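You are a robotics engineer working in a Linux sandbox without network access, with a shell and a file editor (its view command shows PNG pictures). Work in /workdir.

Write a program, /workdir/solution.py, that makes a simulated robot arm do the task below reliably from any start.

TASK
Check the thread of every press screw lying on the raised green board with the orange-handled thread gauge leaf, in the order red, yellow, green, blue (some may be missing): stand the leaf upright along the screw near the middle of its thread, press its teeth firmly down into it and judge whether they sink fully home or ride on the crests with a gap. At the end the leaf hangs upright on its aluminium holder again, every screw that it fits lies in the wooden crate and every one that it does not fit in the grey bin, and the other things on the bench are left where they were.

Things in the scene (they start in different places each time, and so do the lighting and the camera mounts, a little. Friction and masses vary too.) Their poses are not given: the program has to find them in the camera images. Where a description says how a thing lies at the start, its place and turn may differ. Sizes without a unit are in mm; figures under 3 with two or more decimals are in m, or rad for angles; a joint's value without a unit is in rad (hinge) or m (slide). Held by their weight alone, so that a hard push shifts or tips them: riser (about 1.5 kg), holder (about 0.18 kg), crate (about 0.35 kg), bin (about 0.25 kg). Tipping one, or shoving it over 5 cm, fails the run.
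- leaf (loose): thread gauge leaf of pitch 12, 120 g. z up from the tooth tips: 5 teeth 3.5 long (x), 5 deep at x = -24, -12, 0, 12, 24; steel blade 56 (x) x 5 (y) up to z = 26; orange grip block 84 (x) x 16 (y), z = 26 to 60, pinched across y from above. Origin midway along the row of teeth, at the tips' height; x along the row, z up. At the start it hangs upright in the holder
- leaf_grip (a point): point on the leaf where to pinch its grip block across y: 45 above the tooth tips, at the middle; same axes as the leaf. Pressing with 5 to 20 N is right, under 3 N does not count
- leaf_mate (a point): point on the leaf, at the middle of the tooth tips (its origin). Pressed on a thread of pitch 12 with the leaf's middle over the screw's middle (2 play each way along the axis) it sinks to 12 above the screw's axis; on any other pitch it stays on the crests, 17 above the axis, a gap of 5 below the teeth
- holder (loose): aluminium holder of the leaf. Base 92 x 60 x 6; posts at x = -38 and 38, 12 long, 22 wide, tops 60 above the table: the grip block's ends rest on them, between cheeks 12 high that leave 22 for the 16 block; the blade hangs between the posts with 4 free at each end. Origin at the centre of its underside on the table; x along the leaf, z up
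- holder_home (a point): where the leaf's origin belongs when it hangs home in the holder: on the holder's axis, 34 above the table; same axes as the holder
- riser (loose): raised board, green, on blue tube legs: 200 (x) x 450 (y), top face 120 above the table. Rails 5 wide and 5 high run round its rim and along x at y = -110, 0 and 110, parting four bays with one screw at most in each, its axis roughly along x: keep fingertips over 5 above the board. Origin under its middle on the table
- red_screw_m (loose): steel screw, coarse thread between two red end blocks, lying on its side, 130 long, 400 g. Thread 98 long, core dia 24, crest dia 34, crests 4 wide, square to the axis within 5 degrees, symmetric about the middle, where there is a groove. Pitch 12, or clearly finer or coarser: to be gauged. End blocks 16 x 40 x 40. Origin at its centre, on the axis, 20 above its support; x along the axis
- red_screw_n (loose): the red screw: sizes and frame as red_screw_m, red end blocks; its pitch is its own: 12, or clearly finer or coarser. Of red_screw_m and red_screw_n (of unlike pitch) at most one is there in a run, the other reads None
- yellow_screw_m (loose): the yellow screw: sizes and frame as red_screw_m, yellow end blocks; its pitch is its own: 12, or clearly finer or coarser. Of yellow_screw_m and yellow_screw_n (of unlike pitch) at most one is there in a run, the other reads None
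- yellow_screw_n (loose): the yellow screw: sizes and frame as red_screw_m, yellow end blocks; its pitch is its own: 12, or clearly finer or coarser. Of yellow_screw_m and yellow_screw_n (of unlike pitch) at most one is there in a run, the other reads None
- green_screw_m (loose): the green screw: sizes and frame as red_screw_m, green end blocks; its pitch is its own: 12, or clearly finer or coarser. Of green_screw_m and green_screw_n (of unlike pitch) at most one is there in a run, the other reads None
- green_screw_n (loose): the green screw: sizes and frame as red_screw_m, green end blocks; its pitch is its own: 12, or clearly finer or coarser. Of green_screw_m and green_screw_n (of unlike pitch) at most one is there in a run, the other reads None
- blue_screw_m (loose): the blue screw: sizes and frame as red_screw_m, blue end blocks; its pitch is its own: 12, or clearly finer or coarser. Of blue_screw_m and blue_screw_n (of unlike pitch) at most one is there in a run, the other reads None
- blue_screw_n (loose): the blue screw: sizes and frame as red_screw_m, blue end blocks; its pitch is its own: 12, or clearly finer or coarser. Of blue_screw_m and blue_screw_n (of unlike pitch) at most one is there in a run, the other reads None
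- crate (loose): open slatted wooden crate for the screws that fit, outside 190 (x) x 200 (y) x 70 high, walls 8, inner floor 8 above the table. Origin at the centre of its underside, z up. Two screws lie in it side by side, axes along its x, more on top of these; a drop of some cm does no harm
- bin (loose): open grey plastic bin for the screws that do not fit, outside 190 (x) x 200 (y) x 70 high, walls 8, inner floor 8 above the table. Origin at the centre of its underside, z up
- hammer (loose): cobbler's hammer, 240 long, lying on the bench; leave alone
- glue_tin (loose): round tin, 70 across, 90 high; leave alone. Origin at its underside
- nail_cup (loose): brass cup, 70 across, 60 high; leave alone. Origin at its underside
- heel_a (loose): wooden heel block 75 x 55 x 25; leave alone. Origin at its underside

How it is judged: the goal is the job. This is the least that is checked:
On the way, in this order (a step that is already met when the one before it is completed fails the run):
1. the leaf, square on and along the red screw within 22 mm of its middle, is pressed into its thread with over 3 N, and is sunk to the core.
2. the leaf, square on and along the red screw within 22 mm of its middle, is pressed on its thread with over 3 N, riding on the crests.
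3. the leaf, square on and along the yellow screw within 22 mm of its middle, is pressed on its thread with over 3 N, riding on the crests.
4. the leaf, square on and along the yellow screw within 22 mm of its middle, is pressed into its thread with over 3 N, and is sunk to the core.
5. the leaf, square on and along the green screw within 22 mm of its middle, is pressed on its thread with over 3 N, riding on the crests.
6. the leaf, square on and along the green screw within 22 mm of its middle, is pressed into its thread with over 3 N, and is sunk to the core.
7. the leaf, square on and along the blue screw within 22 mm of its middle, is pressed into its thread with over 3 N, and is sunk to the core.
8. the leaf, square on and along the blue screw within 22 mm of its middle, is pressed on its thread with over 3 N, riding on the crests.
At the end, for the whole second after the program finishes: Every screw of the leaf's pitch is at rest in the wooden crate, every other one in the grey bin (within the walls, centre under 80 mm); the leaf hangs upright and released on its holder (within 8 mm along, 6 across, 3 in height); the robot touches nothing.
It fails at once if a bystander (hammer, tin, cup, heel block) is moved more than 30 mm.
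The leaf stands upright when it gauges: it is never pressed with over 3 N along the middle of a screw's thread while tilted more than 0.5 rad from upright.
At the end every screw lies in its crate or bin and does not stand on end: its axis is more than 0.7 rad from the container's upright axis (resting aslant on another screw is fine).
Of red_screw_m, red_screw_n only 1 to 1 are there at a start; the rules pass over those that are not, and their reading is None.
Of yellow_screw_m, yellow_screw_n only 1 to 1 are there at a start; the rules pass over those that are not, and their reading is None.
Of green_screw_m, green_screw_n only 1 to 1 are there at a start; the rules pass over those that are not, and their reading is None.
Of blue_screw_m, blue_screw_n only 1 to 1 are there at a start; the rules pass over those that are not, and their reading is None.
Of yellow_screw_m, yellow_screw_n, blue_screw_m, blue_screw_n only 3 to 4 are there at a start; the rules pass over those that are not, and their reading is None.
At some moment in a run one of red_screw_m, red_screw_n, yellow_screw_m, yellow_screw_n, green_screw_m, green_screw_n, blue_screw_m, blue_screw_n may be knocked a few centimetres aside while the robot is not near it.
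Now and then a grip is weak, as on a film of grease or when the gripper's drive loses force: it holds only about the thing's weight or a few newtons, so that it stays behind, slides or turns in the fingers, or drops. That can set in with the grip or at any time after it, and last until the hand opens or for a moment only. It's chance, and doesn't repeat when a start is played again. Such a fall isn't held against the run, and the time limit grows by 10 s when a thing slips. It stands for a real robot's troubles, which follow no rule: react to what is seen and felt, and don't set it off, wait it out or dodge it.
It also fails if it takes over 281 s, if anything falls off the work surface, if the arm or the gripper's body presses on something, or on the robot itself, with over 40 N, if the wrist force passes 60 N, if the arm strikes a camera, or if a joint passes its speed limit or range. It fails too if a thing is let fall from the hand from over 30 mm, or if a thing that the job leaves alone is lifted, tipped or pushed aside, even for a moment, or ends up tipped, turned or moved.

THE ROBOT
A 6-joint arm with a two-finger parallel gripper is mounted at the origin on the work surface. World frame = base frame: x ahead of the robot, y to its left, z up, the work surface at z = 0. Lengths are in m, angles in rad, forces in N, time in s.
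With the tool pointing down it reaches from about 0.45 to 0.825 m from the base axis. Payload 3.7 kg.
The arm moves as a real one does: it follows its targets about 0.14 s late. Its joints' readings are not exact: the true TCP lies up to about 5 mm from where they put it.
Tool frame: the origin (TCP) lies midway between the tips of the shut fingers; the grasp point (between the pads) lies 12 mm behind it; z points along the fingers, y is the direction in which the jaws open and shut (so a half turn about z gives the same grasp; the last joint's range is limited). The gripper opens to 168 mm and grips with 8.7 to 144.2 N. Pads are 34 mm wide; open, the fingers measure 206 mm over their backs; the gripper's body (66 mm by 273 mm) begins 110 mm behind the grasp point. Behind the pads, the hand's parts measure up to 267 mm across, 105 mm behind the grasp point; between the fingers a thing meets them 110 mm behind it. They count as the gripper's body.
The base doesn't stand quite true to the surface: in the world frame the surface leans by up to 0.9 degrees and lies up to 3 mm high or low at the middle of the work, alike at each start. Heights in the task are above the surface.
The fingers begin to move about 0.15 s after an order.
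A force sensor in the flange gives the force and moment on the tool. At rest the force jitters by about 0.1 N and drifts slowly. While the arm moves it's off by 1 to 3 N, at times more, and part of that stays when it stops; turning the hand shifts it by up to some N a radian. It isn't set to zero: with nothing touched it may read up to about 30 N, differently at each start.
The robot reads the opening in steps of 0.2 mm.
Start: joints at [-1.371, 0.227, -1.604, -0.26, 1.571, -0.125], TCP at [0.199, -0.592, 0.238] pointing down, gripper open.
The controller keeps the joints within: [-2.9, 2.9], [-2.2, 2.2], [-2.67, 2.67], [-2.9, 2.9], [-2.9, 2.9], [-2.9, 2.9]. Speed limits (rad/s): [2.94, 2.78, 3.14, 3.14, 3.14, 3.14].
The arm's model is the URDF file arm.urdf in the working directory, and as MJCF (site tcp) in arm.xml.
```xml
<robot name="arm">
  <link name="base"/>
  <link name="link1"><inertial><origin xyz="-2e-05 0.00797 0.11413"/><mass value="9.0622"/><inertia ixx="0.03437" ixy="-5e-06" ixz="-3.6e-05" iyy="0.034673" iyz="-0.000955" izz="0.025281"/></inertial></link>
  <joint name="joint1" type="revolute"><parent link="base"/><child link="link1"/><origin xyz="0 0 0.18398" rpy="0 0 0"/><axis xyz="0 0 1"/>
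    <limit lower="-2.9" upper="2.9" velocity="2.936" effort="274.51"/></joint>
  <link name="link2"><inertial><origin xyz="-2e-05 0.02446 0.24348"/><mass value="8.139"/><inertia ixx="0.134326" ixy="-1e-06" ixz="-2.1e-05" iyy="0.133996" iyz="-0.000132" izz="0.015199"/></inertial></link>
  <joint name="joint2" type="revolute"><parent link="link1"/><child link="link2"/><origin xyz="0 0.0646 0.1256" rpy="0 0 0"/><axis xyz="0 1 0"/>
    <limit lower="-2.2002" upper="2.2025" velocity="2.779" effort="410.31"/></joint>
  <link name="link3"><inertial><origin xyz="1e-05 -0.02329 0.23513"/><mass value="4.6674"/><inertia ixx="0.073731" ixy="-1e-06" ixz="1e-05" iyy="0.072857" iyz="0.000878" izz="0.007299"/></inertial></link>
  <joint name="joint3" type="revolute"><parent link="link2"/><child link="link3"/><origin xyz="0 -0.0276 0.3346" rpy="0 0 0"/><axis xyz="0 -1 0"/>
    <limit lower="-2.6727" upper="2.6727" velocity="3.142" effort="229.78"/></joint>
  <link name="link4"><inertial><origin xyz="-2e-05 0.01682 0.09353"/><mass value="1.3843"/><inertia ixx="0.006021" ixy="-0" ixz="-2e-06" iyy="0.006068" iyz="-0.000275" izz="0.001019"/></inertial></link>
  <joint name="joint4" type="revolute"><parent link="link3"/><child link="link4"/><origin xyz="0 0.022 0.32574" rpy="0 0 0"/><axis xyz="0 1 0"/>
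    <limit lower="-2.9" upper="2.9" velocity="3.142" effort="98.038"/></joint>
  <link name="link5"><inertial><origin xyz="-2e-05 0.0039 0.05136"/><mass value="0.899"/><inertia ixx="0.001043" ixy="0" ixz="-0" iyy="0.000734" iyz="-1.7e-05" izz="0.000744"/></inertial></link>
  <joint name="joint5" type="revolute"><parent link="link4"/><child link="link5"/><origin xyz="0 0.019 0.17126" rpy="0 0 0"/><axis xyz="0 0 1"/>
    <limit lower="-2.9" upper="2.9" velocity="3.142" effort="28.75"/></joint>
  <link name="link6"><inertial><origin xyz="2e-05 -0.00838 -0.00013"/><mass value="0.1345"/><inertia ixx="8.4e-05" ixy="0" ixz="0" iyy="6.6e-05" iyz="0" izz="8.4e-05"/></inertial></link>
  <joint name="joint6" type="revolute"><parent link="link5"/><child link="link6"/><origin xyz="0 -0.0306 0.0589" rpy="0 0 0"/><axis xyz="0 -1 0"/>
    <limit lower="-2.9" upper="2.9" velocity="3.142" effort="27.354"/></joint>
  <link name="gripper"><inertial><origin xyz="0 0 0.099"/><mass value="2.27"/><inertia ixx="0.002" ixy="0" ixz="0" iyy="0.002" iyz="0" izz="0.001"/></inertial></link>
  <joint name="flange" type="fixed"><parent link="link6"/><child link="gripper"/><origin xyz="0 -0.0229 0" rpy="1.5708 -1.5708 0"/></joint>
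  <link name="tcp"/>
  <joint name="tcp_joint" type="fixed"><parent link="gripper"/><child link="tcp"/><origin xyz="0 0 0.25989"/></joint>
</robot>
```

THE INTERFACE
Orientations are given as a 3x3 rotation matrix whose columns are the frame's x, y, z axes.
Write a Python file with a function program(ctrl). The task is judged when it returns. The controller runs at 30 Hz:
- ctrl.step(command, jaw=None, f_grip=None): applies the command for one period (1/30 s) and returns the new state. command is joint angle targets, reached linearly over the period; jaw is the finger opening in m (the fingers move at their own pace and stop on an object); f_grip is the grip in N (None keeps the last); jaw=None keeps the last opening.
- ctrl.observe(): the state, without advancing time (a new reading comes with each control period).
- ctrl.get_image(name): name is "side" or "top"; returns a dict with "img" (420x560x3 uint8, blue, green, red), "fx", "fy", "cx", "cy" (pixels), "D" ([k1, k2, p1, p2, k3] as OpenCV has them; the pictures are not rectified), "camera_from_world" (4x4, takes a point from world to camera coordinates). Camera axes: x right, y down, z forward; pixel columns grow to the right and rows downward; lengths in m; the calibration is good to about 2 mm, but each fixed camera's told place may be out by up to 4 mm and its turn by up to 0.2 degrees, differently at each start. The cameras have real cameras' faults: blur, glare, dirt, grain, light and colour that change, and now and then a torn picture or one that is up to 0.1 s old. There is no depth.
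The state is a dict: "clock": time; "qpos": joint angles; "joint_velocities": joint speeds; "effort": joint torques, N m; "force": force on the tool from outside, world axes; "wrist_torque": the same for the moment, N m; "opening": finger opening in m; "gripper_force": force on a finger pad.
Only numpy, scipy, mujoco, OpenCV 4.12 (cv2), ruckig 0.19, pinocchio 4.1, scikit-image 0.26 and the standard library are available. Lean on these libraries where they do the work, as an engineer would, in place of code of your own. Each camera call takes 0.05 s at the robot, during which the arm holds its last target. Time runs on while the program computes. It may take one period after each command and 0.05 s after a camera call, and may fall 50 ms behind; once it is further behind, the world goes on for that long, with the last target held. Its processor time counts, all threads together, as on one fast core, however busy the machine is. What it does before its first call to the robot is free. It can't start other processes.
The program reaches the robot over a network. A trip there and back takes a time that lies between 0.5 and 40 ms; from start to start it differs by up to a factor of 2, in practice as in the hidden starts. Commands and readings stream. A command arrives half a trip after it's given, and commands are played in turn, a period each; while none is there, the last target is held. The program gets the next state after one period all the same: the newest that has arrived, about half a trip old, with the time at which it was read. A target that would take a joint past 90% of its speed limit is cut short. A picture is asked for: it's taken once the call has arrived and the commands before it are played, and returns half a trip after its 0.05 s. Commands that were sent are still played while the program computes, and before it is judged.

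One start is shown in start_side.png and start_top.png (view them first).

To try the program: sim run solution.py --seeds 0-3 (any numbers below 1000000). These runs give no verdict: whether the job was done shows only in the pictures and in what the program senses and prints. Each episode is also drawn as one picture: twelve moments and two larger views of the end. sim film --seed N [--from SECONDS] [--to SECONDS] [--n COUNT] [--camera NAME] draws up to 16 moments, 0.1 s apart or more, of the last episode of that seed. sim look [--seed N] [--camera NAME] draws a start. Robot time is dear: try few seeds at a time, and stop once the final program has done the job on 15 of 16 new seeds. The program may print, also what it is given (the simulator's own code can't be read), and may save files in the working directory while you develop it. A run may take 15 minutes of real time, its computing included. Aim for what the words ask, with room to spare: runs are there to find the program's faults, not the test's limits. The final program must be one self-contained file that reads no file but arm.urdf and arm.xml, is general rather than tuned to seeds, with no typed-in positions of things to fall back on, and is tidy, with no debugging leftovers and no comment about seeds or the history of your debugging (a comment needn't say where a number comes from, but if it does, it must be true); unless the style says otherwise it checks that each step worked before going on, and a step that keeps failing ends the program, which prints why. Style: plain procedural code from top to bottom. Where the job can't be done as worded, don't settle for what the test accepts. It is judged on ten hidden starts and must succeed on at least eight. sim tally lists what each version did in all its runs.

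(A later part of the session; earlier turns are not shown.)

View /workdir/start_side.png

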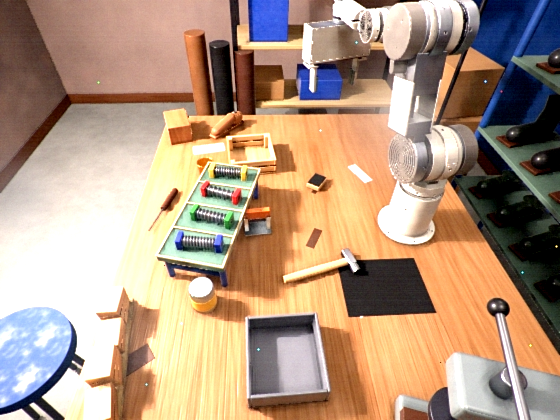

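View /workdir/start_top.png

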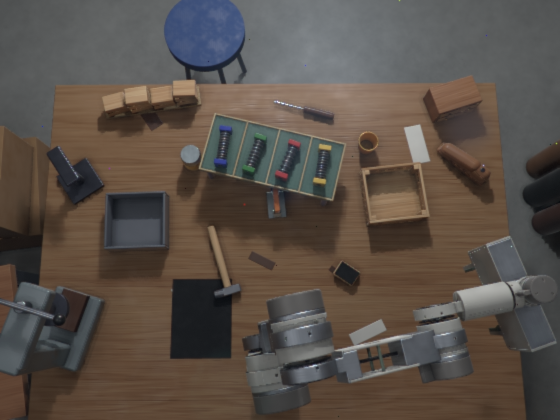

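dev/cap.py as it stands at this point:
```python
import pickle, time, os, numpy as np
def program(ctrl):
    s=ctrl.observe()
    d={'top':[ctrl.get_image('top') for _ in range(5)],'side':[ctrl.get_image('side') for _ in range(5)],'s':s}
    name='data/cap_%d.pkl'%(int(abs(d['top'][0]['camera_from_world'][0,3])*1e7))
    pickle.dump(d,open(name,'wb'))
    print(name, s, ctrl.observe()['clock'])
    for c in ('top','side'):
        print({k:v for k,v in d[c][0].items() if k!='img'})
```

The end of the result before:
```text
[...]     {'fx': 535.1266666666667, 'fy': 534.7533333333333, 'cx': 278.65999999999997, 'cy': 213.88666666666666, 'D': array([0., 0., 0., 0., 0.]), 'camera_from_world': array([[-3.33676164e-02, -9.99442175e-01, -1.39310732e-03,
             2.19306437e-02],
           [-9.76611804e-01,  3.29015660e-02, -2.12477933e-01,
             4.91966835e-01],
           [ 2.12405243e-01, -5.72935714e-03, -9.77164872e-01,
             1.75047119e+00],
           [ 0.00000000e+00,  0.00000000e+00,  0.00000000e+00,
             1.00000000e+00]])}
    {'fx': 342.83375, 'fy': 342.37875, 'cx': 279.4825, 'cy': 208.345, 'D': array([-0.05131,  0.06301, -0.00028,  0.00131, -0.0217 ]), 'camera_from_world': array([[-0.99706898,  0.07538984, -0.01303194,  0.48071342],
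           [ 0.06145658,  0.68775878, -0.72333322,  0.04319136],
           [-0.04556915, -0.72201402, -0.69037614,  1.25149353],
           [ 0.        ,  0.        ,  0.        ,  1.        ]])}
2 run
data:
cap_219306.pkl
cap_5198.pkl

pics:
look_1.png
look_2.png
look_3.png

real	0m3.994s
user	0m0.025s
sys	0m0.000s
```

```bash
cd /workdir; sim run dev/cap.py --seeds 2-23 > dev/cap.log; mv data/cap_5198.pkl data/s0.pkl; mv data/cap_219306.pkl data/s1.pkl
python - <<'E'
import re,os
t=open('dev/cap.log').read()
for s,f in re.findall(r'seed (\d+):.*?(data/cap_\d+.pkl)',t,re.S): os.rename(f,'data/s%s.pkl'%s)
import pickle,numpy as np,cv2
for c in ('top','side'):
  for k in range(2):
    ims=[]
    for s in range(12*k,12*k+12):
        d=pickle.load(open(f'data/s{s}.pkl','rb'))
        im=d[c][0]['img']
        im=im[70:310,70:490] if c=='top' else im[110:420,100:420]
        im=im.copy();cv2.putText(im,str(s),(3,15),0,.6,(0,255,255),2)
        ims.append(im)
    cv2.imwrite(f'pics/m_{c}{k}.png',np.vstack([np.hstack(ims[i*4:i*4+4]) for i in range(3)]))
E
```

View /workdir/pics/m_top0.png

View /workdir/pics/m_top1.png

View /workdir/pics/m_side0.png

View /workdir/pics/m_side1.png

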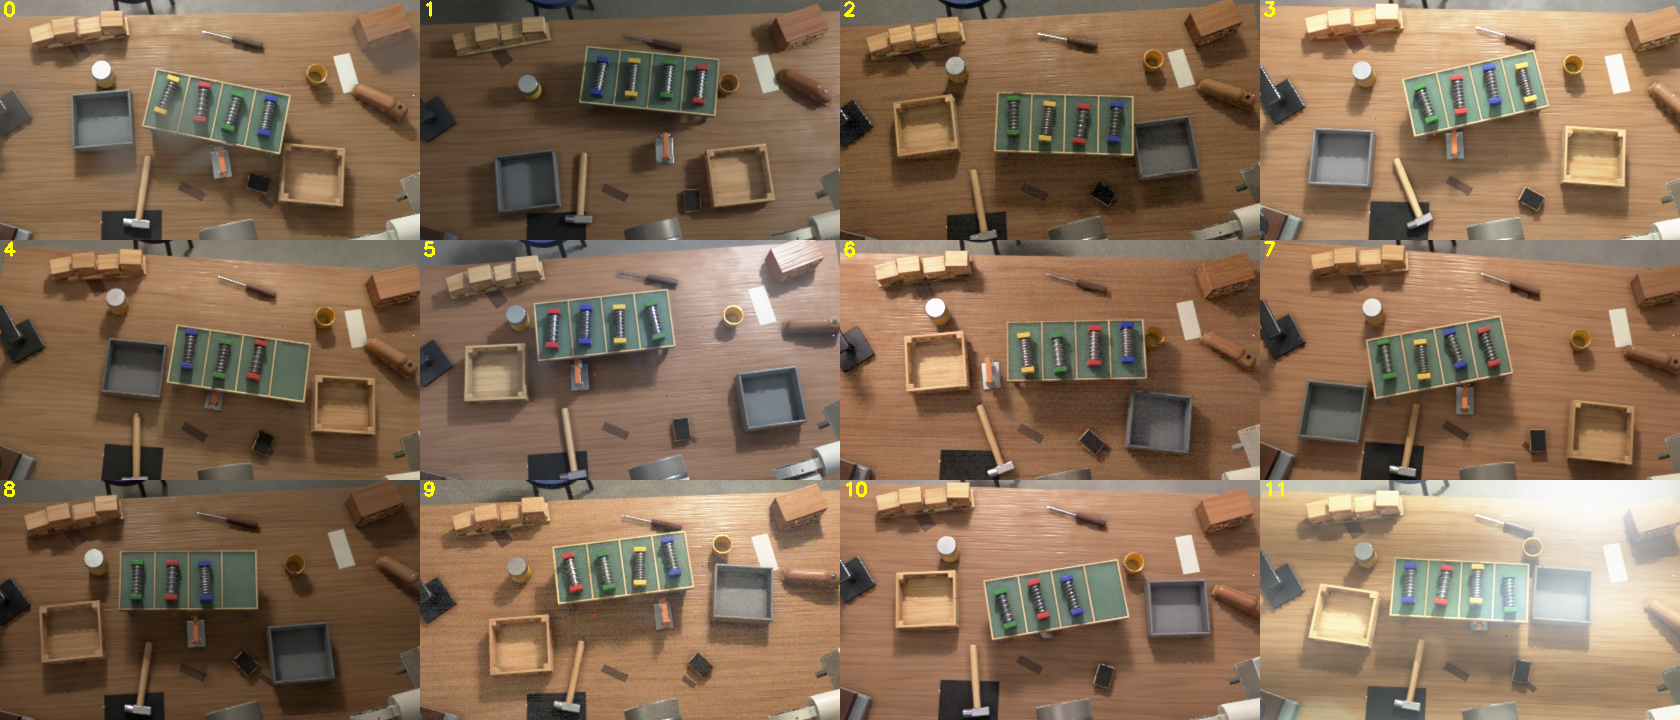

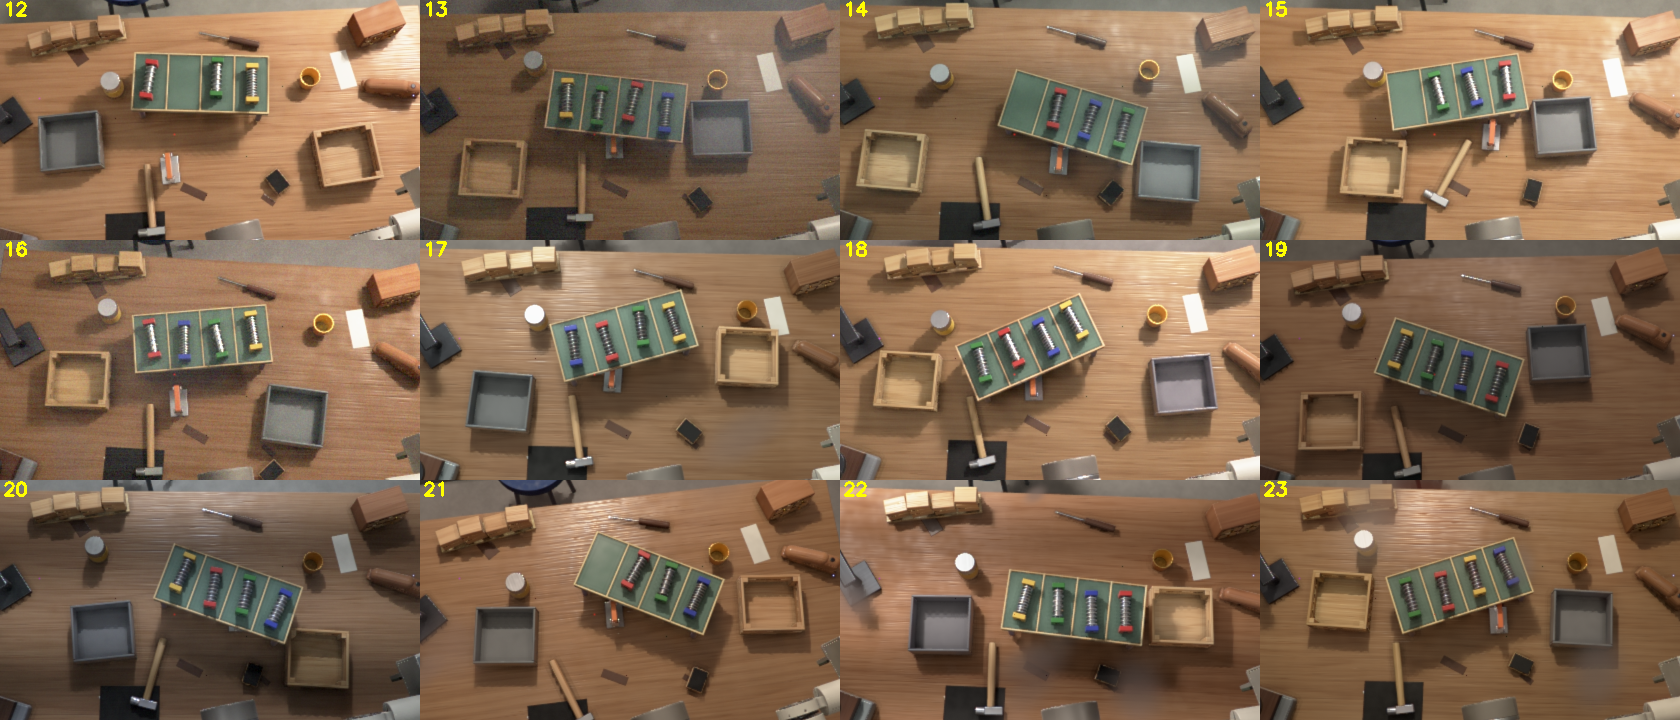

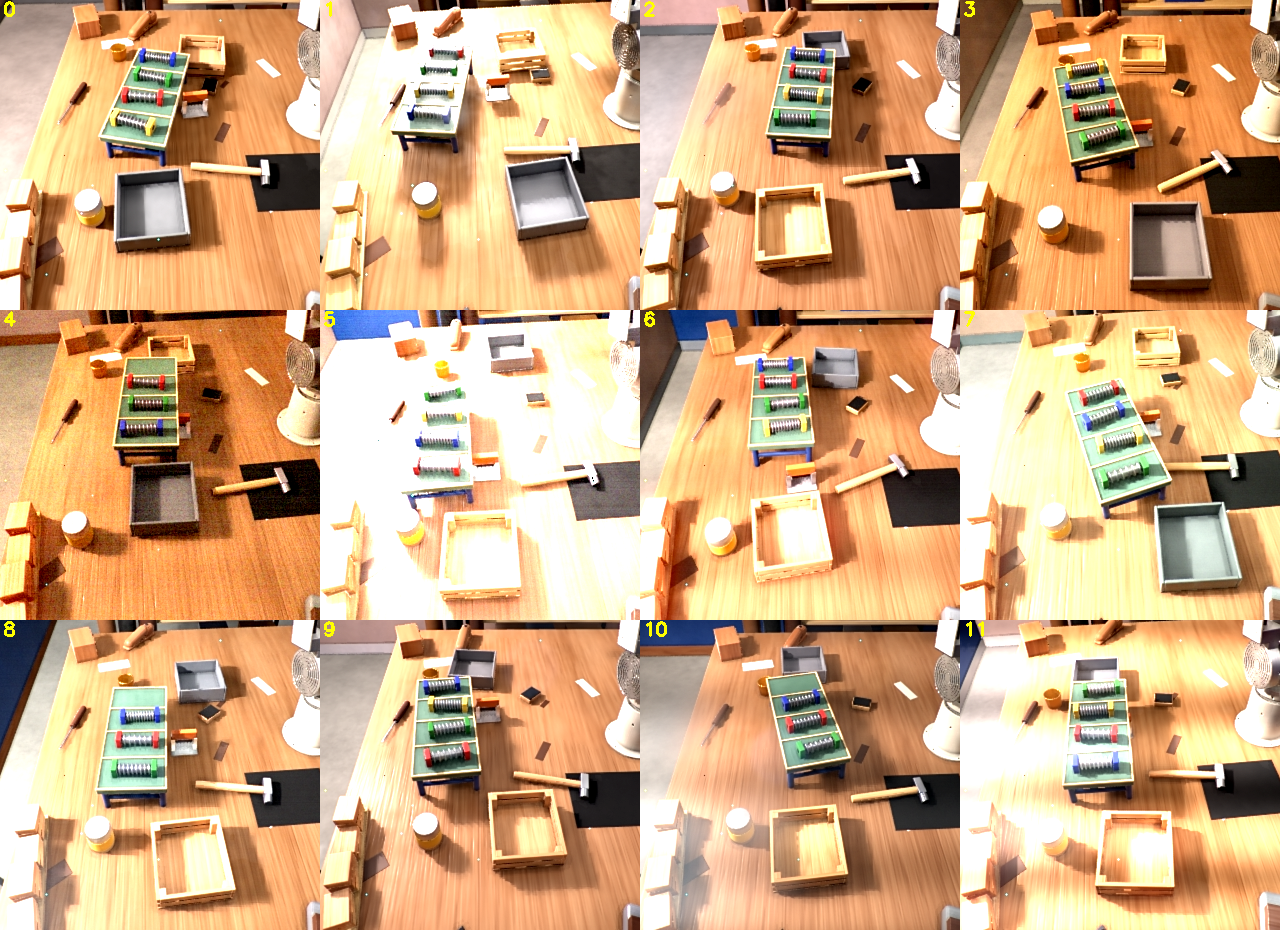

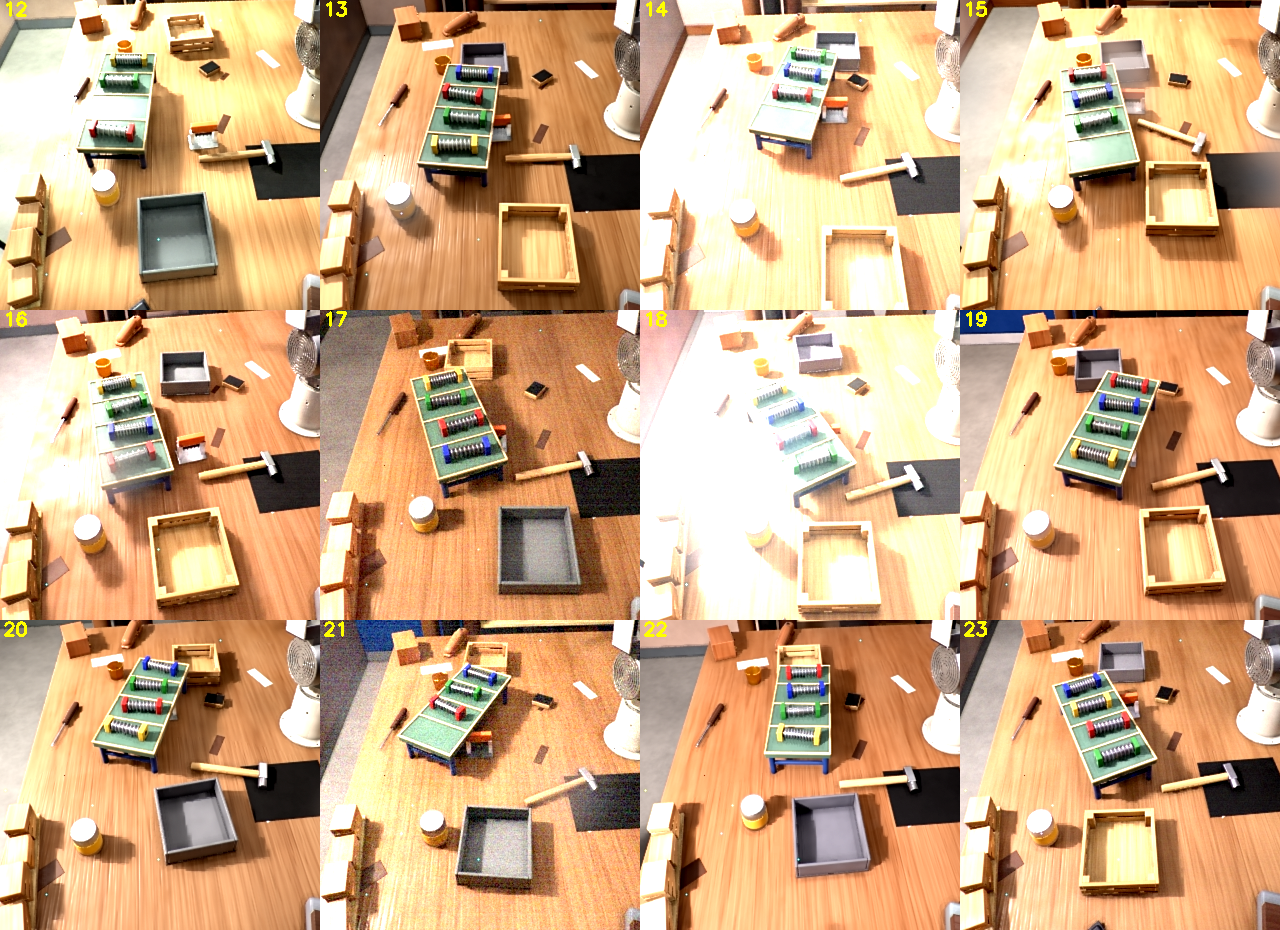

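```bash
cd /workdir; sim look --seed 2 --camera foo; sim film --seed 2 --n 1; sim run dev/cap.py --seeds 22 --film | tail -3; ls pics
python - <<'E'
import pickle,numpy as np,cv2
rows=[]
for c in ('top','side'):
    ims=[]
    for s in (2,10,19,20,22,11):
        d=pickle.load(open(f'data/s{s}.pkl','rb'))
        im=np.mean([x['img'] for x in d[c]],0)
        im=im[115:255,200:380] if c=='top' else im[150:290,170:350]
        im=(255*(im/255)**(.6 if c=='top' else .8)).astype('u1')
        im=cv2.resize(im,None,fx=3,fy=3,interpolation=cv2.INTER_CUBIC)
        cv2.putText(im,str(s),(3,15),0,.6,(0,255,255),2)
        ims.append(im)
    rows+= [np.hstack(ims[:3]),np.hstack(ims[3:])]
cv2.imwrite('pics/z.png',np.vstack(rows))
E
```

View /workdir/pics/z.png

```text
picture: /workdir/pics/part_0_2.png
           [ 0.00000000e+00,  0.00000000e+00,  0.00000000e+00,
             1.00000000e+00]])}
1 run
look_1.png
look_2.png
look_3.png
m_side0.png
m_side1.png
m_top0.png
m_top1.png
part_0_2.png
refused: cameras: side, top
```

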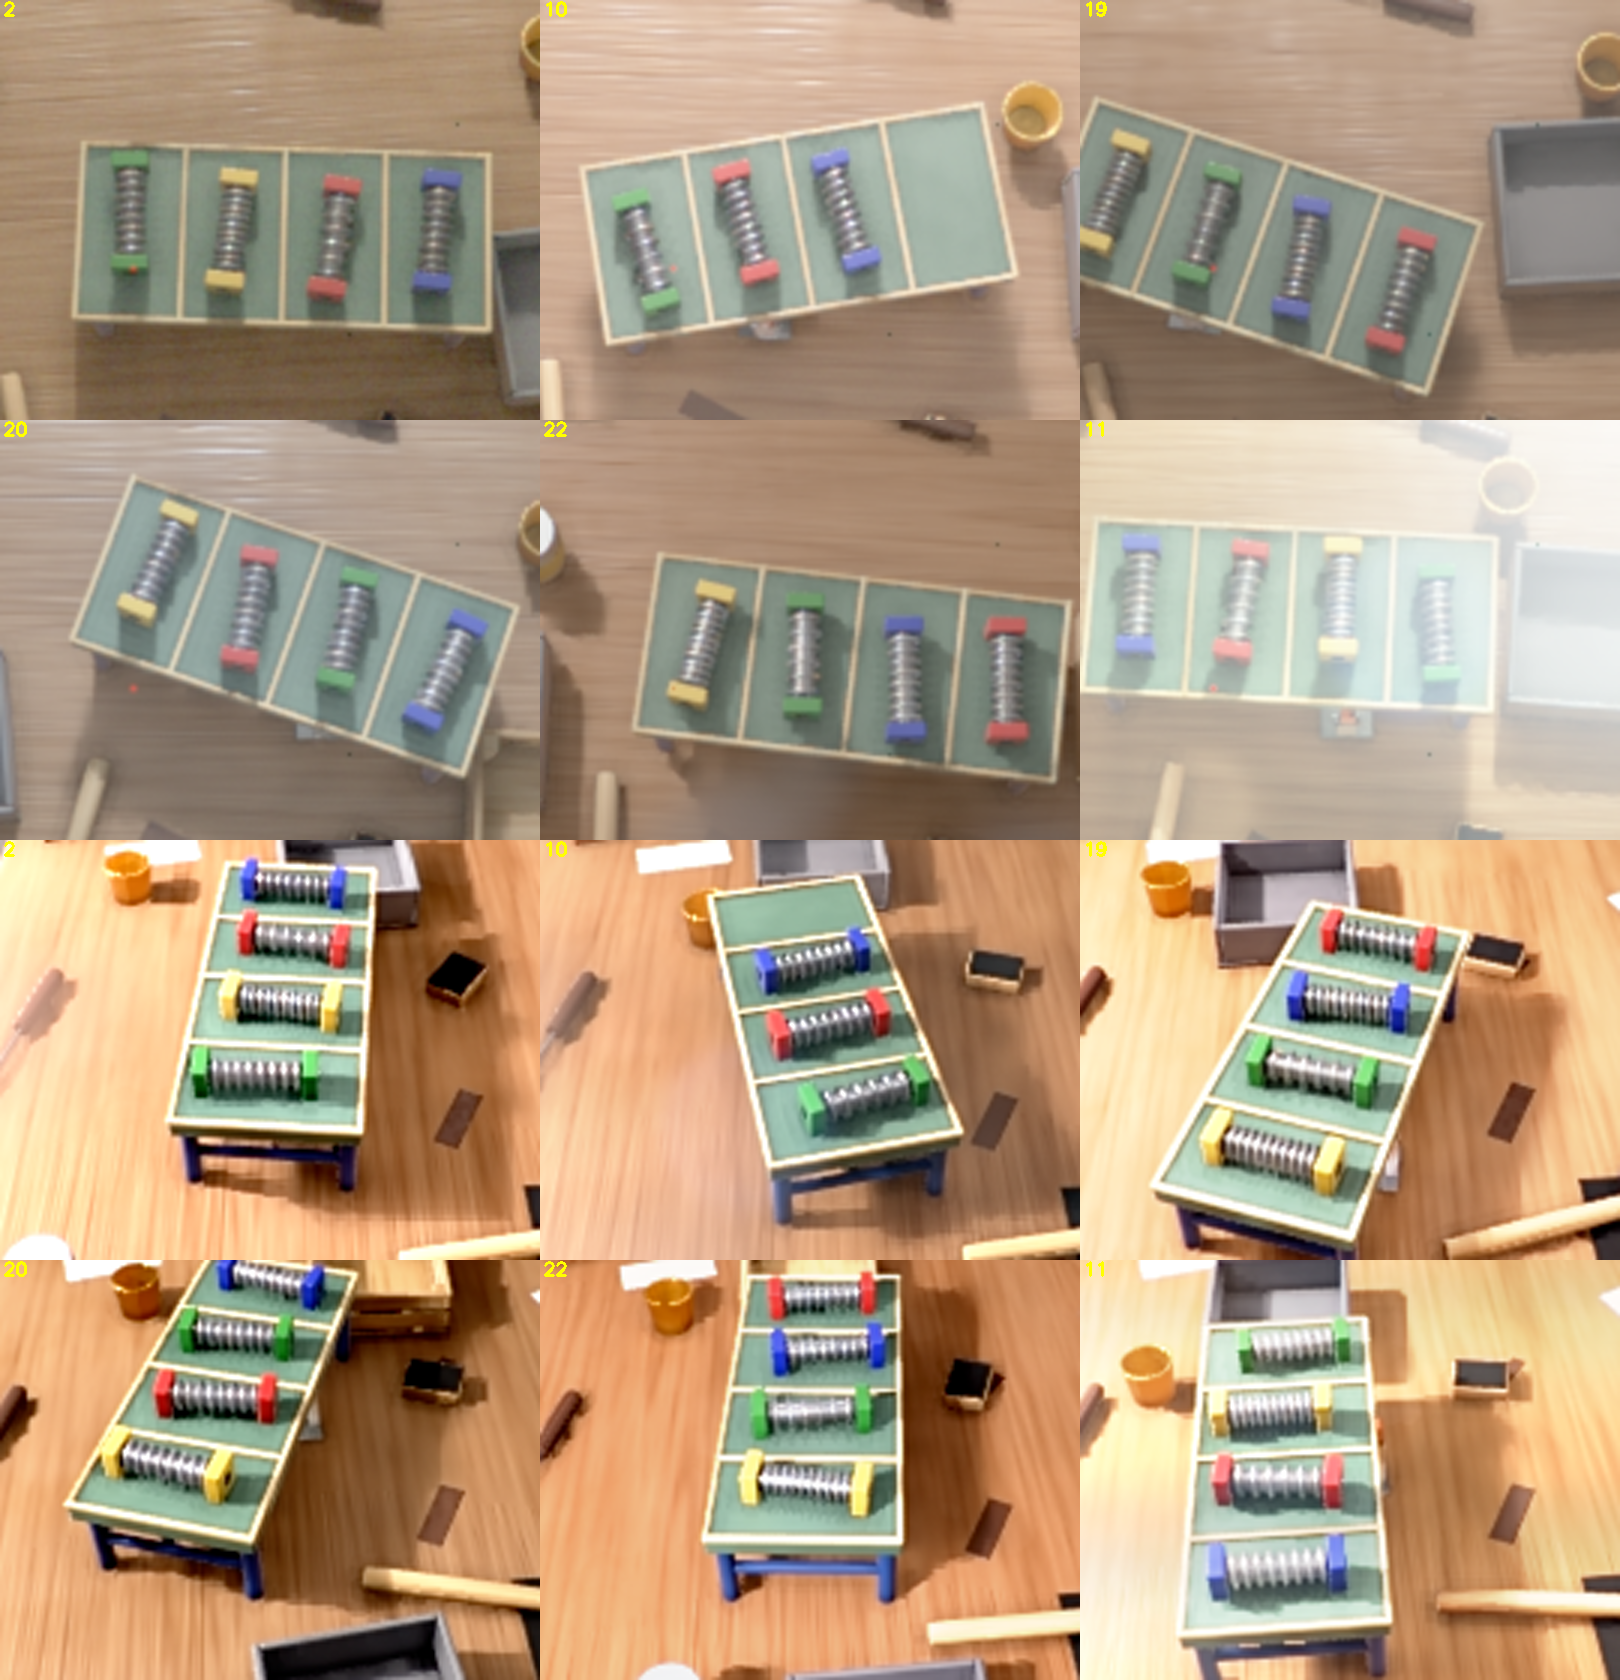

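View /workdir/pics/part_0_2.png

```bash
cd /workdir; sim film --seed 2 --n 1 --camera foo; sim run dev/cap.py --seeds 22 --film | grep -v '^    '; ls -R pics; sim tally
```

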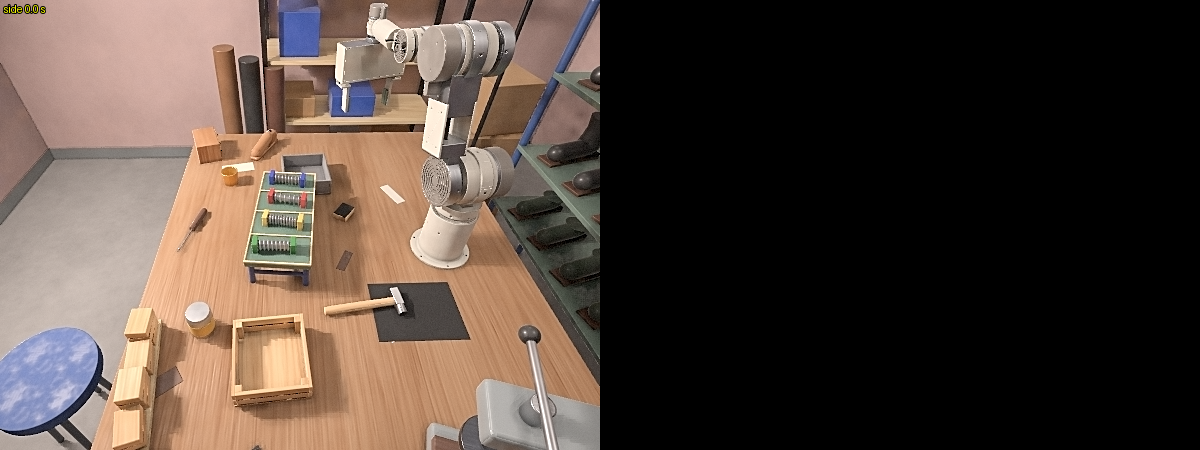

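```text
seed 22: ran (1.81 s)
  peaks (forces smoothed over 0.04 s; joint_speed as a share of its limit): {'wrist_N': 0.04, 'joint_speed': 0.0}
  printed:
1 run
pics:
look_1.png
look_2.png
look_3.png
m_side0.png
m_side1.png
m_top0.png
m_top1.png
part_0_2.png
z.png
version 1, dev/cap.py: 26 runs, on seeds 0-23; peak wrist force 0 N, highest fall 0 mm, largest shift of a thing to be left alone 0 mm
The program as it stands hasn't run.
refused: cameras: side, top
```

```bash
cd /workdir; rm -f data/cap_*; cat > dev/v0.py <<'E'
import pickle,numpy as np,cv2
from scipy import ndimage as ndi, optimize as opt
def load(s):
    d=pickle.load(open(f'data/s{s}.pkl','rb')); o={}
    for c in ('top','side'):
        o[c]=dict(d[c][0]); o[c]['img']=np.median([x['img'] for x in d[c]],0).astype('f4')
    return o
def project(v,P):
    T=v['camera_from_world']; p=P@T[:3,:3].T+T[:3,3]
    x,y=p[...,0]/p[...,2],p[...,1]/p[...,2]; k1,k2,p1,p2,k3=v['D']; r=x*x+y*y
    f=1+r*(k1+r*(k2+r*k3))
    return np.stack([v['fx']*(x*f+2*p1*x*y+p2*(r+2*x*x))+v['cx'],v['fy']*(y*f+p1*(r+2*y*y)+2*p2*x*y)+v['cy']],-1)
def ortho(v,z,pose,xs,ys):
    X,Y=np.meshgrid(xs,ys,indexing='ij');c,s=np.cos(pose[2]),np.sin(pose[2])
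    uv=project(v,np.stack([pose[0]+c*X-s*Y,pose[1]+s*X+c*Y,X*0+z],-1)).astype('f4')
    return cv2.remap(v['img'],uv[...,0],uv[...,1],cv2.INTER_CUBIC)
def riser(v):
    xs=np.arange(.35,.95,.004);ys=np.arange(-.5,.5,.004)
    o=ortho(v,.122,(0,0,0),xs,ys); g=(o[...,1]-o[...,2])/(o.sum(2)+30)
    m=ndi.binary_closing(g>0.0,iterations=3); l,n=ndi.label(ndi.binary_opening(m,iterations=2))
    T=[]
    best=None
    gg=np.clip(g,-.03,.03)
    for a in np.arange(-.7,.7,.03):
        X,Y=np.meshgrid(np.arange(-50,51)*.004,np.arange(-70,71)*.004,indexing='ij')
        x,y=abs(np.cos(a)*X+np.sin(a)*Y),abs(-np.sin(a)*X+np.cos(a)*Y)
        t=((x<.095)&(y<.22)).astype('f4'); ring=((x<.11)&(y<.235))-t
        r=cv2.filter2D(gg,-1,(t/t.sum()-ring/ring.sum()).astype('f4'))
        i,j=np.unravel_index(r.argmax(),r.shape)
        if best is None or r[i,j]>best[0]: best=(r[i,j],xs[i],ys[j],a)
    L=[(x,y) for x in(-.0975,.0975) for y in np.linspace(-.22,.22,80)]+[(x,y) for y in(-.2225,-.11,0,.11,.2225) for x in np.linspace(-.095,.095,40)]
    L=np.array(L); im=np.log(v['img'][...,2]+10); im=ndi.gaussian_filter(im,.7)-ndi.gaussian_filter(im,2.5)
    def f(p):
        c,s=np.cos(p[2]),np.sin(p[2]); uv=project(v,np.c_[p[0]+c*L[:,0]-s*L[:,1],p[1]+s*L[:,0]+c*L[:,1],np.full(len(L),.125)])
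        return -ndi.map_coordinates(im,uv[:,::-1].T,order=1).mean()
    p=np.array(best[1:]); r=opt.minimize(f,p,method='Nelder-Mead',options=dict(initial_simplex=np.vstack([p,p+np.diag([.004,.004,.02])]),xatol=1e-4))
    return r.x
if __name__=='__main__':
    ims=[]
    for s in range(24):
        V=load(s);p=riser(V['top']);print(s,p.round(3))
        xs=np.arange(.70,.38,-.002);ys=np.arange(.28,-.28,-.002)
        o=ortho(V['top'],.006,(0,0,0),xs,ys); o=(255*np.clip(o/np.percentile(o,99),0,1)**.8).astype('u1').copy()
        c,sn=np.cos(p[2]),np.sin(p[2])
        P=np.array([[p[0]+c*x-sn*y,p[1]+sn*x+c*y] for x,y in((-.1,-.225),(-.1,.225),(.1,.225),(.1,-.225))])
        cv2.polylines(o,[np.c_[(.28-P[:,1])/.002,(.70-P[:,0])/.002].round().astype('i4')],True,(0,0,255))
        for x in(.45,.5,.55,.6): cv2.line(o,(0,round((.7-x)/.002)),(12,round((.7-x)/.002)),(0,255,255))
        cv2.putText(o,str(s),(3,15),0,.6,(0,255,255),2);ims.append(o)
    cv2.imwrite('pics/z.png',np.vstack([np.hstack(ims[i*5:i*5+5]) for i in range(4)]+[np.hstack(ims[20:]+[ims[0]*0])]))
E
python dev/v0.py
```

View /workdir/pics/z.png

```text
0 [ 0.59  -0.035 -0.223]
1 [ 0.692 -0.071 -0.136]
2 [ 0.551 -0.062 -0.094]
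3 [0.635 0.001 0.251]
4 [ 0.558 -0.086 -0.082]
5 [0.677 0.063 0.04 ]
6 [ 0.601 -0.097  0.042]
7 [0.561 0.119 0.273]
8 [ 0.632  0.045 -0.055]
9 [0.682 0.011 0.09 ]
10 [ 0.545 -0.032  0.194]
11 [ 0.592  0.046 -0.013]
12 [ 0.687  0.011 -0.076]
13 [ 0.604  0.041 -0.12 ]
14 [ 0.553 -0.082 -0.268]
15 [0.641 0.064 0.19 ]
16 [0.643 0.041 0.146]
17 [0.631 0.042 0.29 ]
18 [0.584 0.08  0.442]
19 [ 0.55   0.056 -0.34 ]
20 [ 0.573 -0.081 -0.336]
21 [ 0.626 -0.093 -0.505]
22 [ 0.535 -0.068 -0.087]
23 [0.594 0.032 0.337]
```

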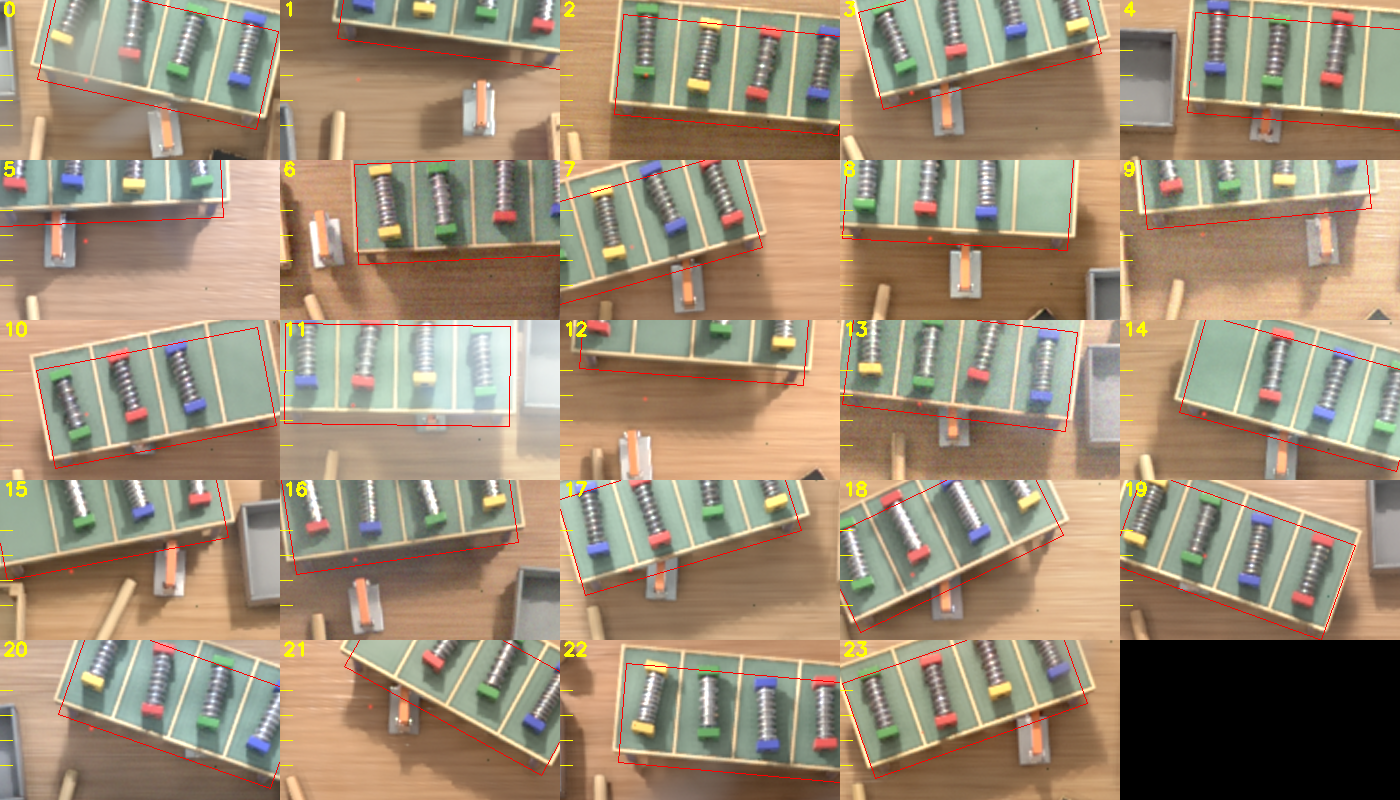

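```bash
cd /workdir; cat > dev/v1.py <<'E'
import sys; sys.path.insert(0,'dev')
from v0 import *
def crop(v,P,h=28,k=6,g=.8):
    u,w=project(v,np.array(P)).round().astype(int); im=v['img'][w-h:w+h,u-h:u+h]
    im=(255*np.clip(im/np.percentile(im,99.5),0,1)**g).astype('u1')
    return cv2.resize(im,None,fx=k,fy=k,interpolation=cv2.INTER_CUBIC)
r=[[],[],[],[]]
for s,P in ((12,(.43,.17,.05)),(16,(.48,.11,.05)),(8,(.47,.03,.05)),(13,(.48,.05,.05)),(0,(.44,-.05,.05))):
    V=load(s); r[0].append(crop(V['top'],P)); r[1].append(crop(V['side'],P))
for s in (22,2,13,10,19):
    V=load(s);p=riser(V['top']);c,sn=np.cos(p[2]),np.sin(p[2])
    r[2].append(crop(V['side'],(p[0]-sn*.225,p[1]+c*.225,.09),42,4,.6))
    r[3].append(crop(V['side'],(.2,-.59,.33),42,4,1))
cv2.imwrite('pics/z.png',np.vstack([np.hstack(x) for x in r]))
# board edge profile: brightness down the board's end face
for s in (22,2,13,10,19,3,9):
    V=load(s);p=riser(V['top']);c,sn=np.cos(p[2]),np.sin(p[2]);v=V['side']
    zs=np.arange(.14,.085,-.002);X,Z=np.meshgrid(np.linspace(-.05,.05,40),zs)
    uv=project(v,np.stack([p[0]+c*X-sn*.225,p[1]+sn*X+c*.225,Z],-1)).astype('f4')
    o=cv2.remap(v['img'],uv[...,0],uv[...,1],cv2.INTER_CUBIC).mean(1)
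    print(s,'\n z',*['%4d'%round(z*1e3) for z in zs]); [print('  ',*['%4d'%x for x in o[:,k]]) for k in (1,2)]
E
python dev/v1.py
```

View /workdir/pics/z.png

```text
22 
 z  140  138  136  134  132  130  128  126  124  122  120  118  116  114  112  110  108  106  104  102  100   98   96   94   92   90   88   86
    205  196  193  198  213  233  250  259  258  256  252  232  192  155  135  137  139  141  136  121  103   89   84   78   72   70   73   80
    166  163  167  182  206  233  250  259  259  256  255  233  188  142  116  115  119  126  131  128  122  117  115  107   93   79   69   66
2 
 z  140  138  136  134  132  130  128  126  124  122  120  118  116  114  112  110  108  106  104  102  100   98   96   94   92   90   88   86
    195  196  195  189  184  188  206  232  252  262  262  247  207  147   88   46   25   18   18   20   27   42   61   79   89   89   76   51
    148  150  151  151  152  166  195  229  252  261  262  256  230  179  119   70   44   33   33   38   50   70   96  119  131  131  114   80
13 
 z  140  138  136  134  132  130  128  126  124  122  120  118  116  114  112  110  108  106  104  102  100   98   96   94   92   90   88   86
    168  171  189  219  247  263  262  241  195  135   80   43   26   21   23   27   30   32   32   27   19    9    4    2    2    1    0   -1
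    147  158  186  221  249  262  263  253  222  171  115   71   47   37   35   37   40   42   42   36   24   11    4    2    1    0    0   -1
10 
 z  140  138  136  134  132  130  128  126  124  122  120  118  116  114  112  110  108  106  104  102  100   98   96   94   92   90   88   86
    147  156  163  165  162  159  166  192  227  255  265  250  212  159  108   72   52   45   45   47   49   53   58   65   70   68   58   41
    112  120  127  132  134  139  157  191  229  256  265  258  233  189  137   93   66   54   50   51   54   61   70   79   86   84   71   51
19 
 z  140  138  136  134  132  130  128  126  124  122  120  118  116  114  112  110  108  106  104  102  100   98   96   94   92   90   88   86
    247  257  258  259  261  250  215  160  105   70   57   56   60   62   57   44   25    8    0    0    0    0    0    0    6   19   39   58
    246  257  258  258  260  256  231  184  131   92   74   70   71   71   66   52   32   13    3    0    1    3    6   12   25   45   71   97
3 
 z  140  138  136  134  132  130  128  126  124  122  120  118  116  114  112  110  108  106  104  102  100   98   96   94   92   90   88   86
    145  149  149  146  143  154  186  228  259  264  239  187  123   69   34   16   10   10   11   15   25   46   70   87   89   74   44   14
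    121  126  129  131  138  160  199  238  259  264  255  225  172  114   69   43   32   29   32   40   58   87  117  138  140  119   79   36
9 
 z  140  138  136  134  132  130  128  126  124  122  120  118  116  114  112  110  108  106  104  102  100   98   96   94   92   90   88   86
     95  103  113  125  136  144  148  152  166  195  229  253  258  238  194  136   84   50   35   31   32   33   37   48   67   92  109  106
     71   78   87   98  110  120  127  139  161  197  233  257  263  253  220  168  113   72   50   42   41   43   51   67   91  120  139  136
```

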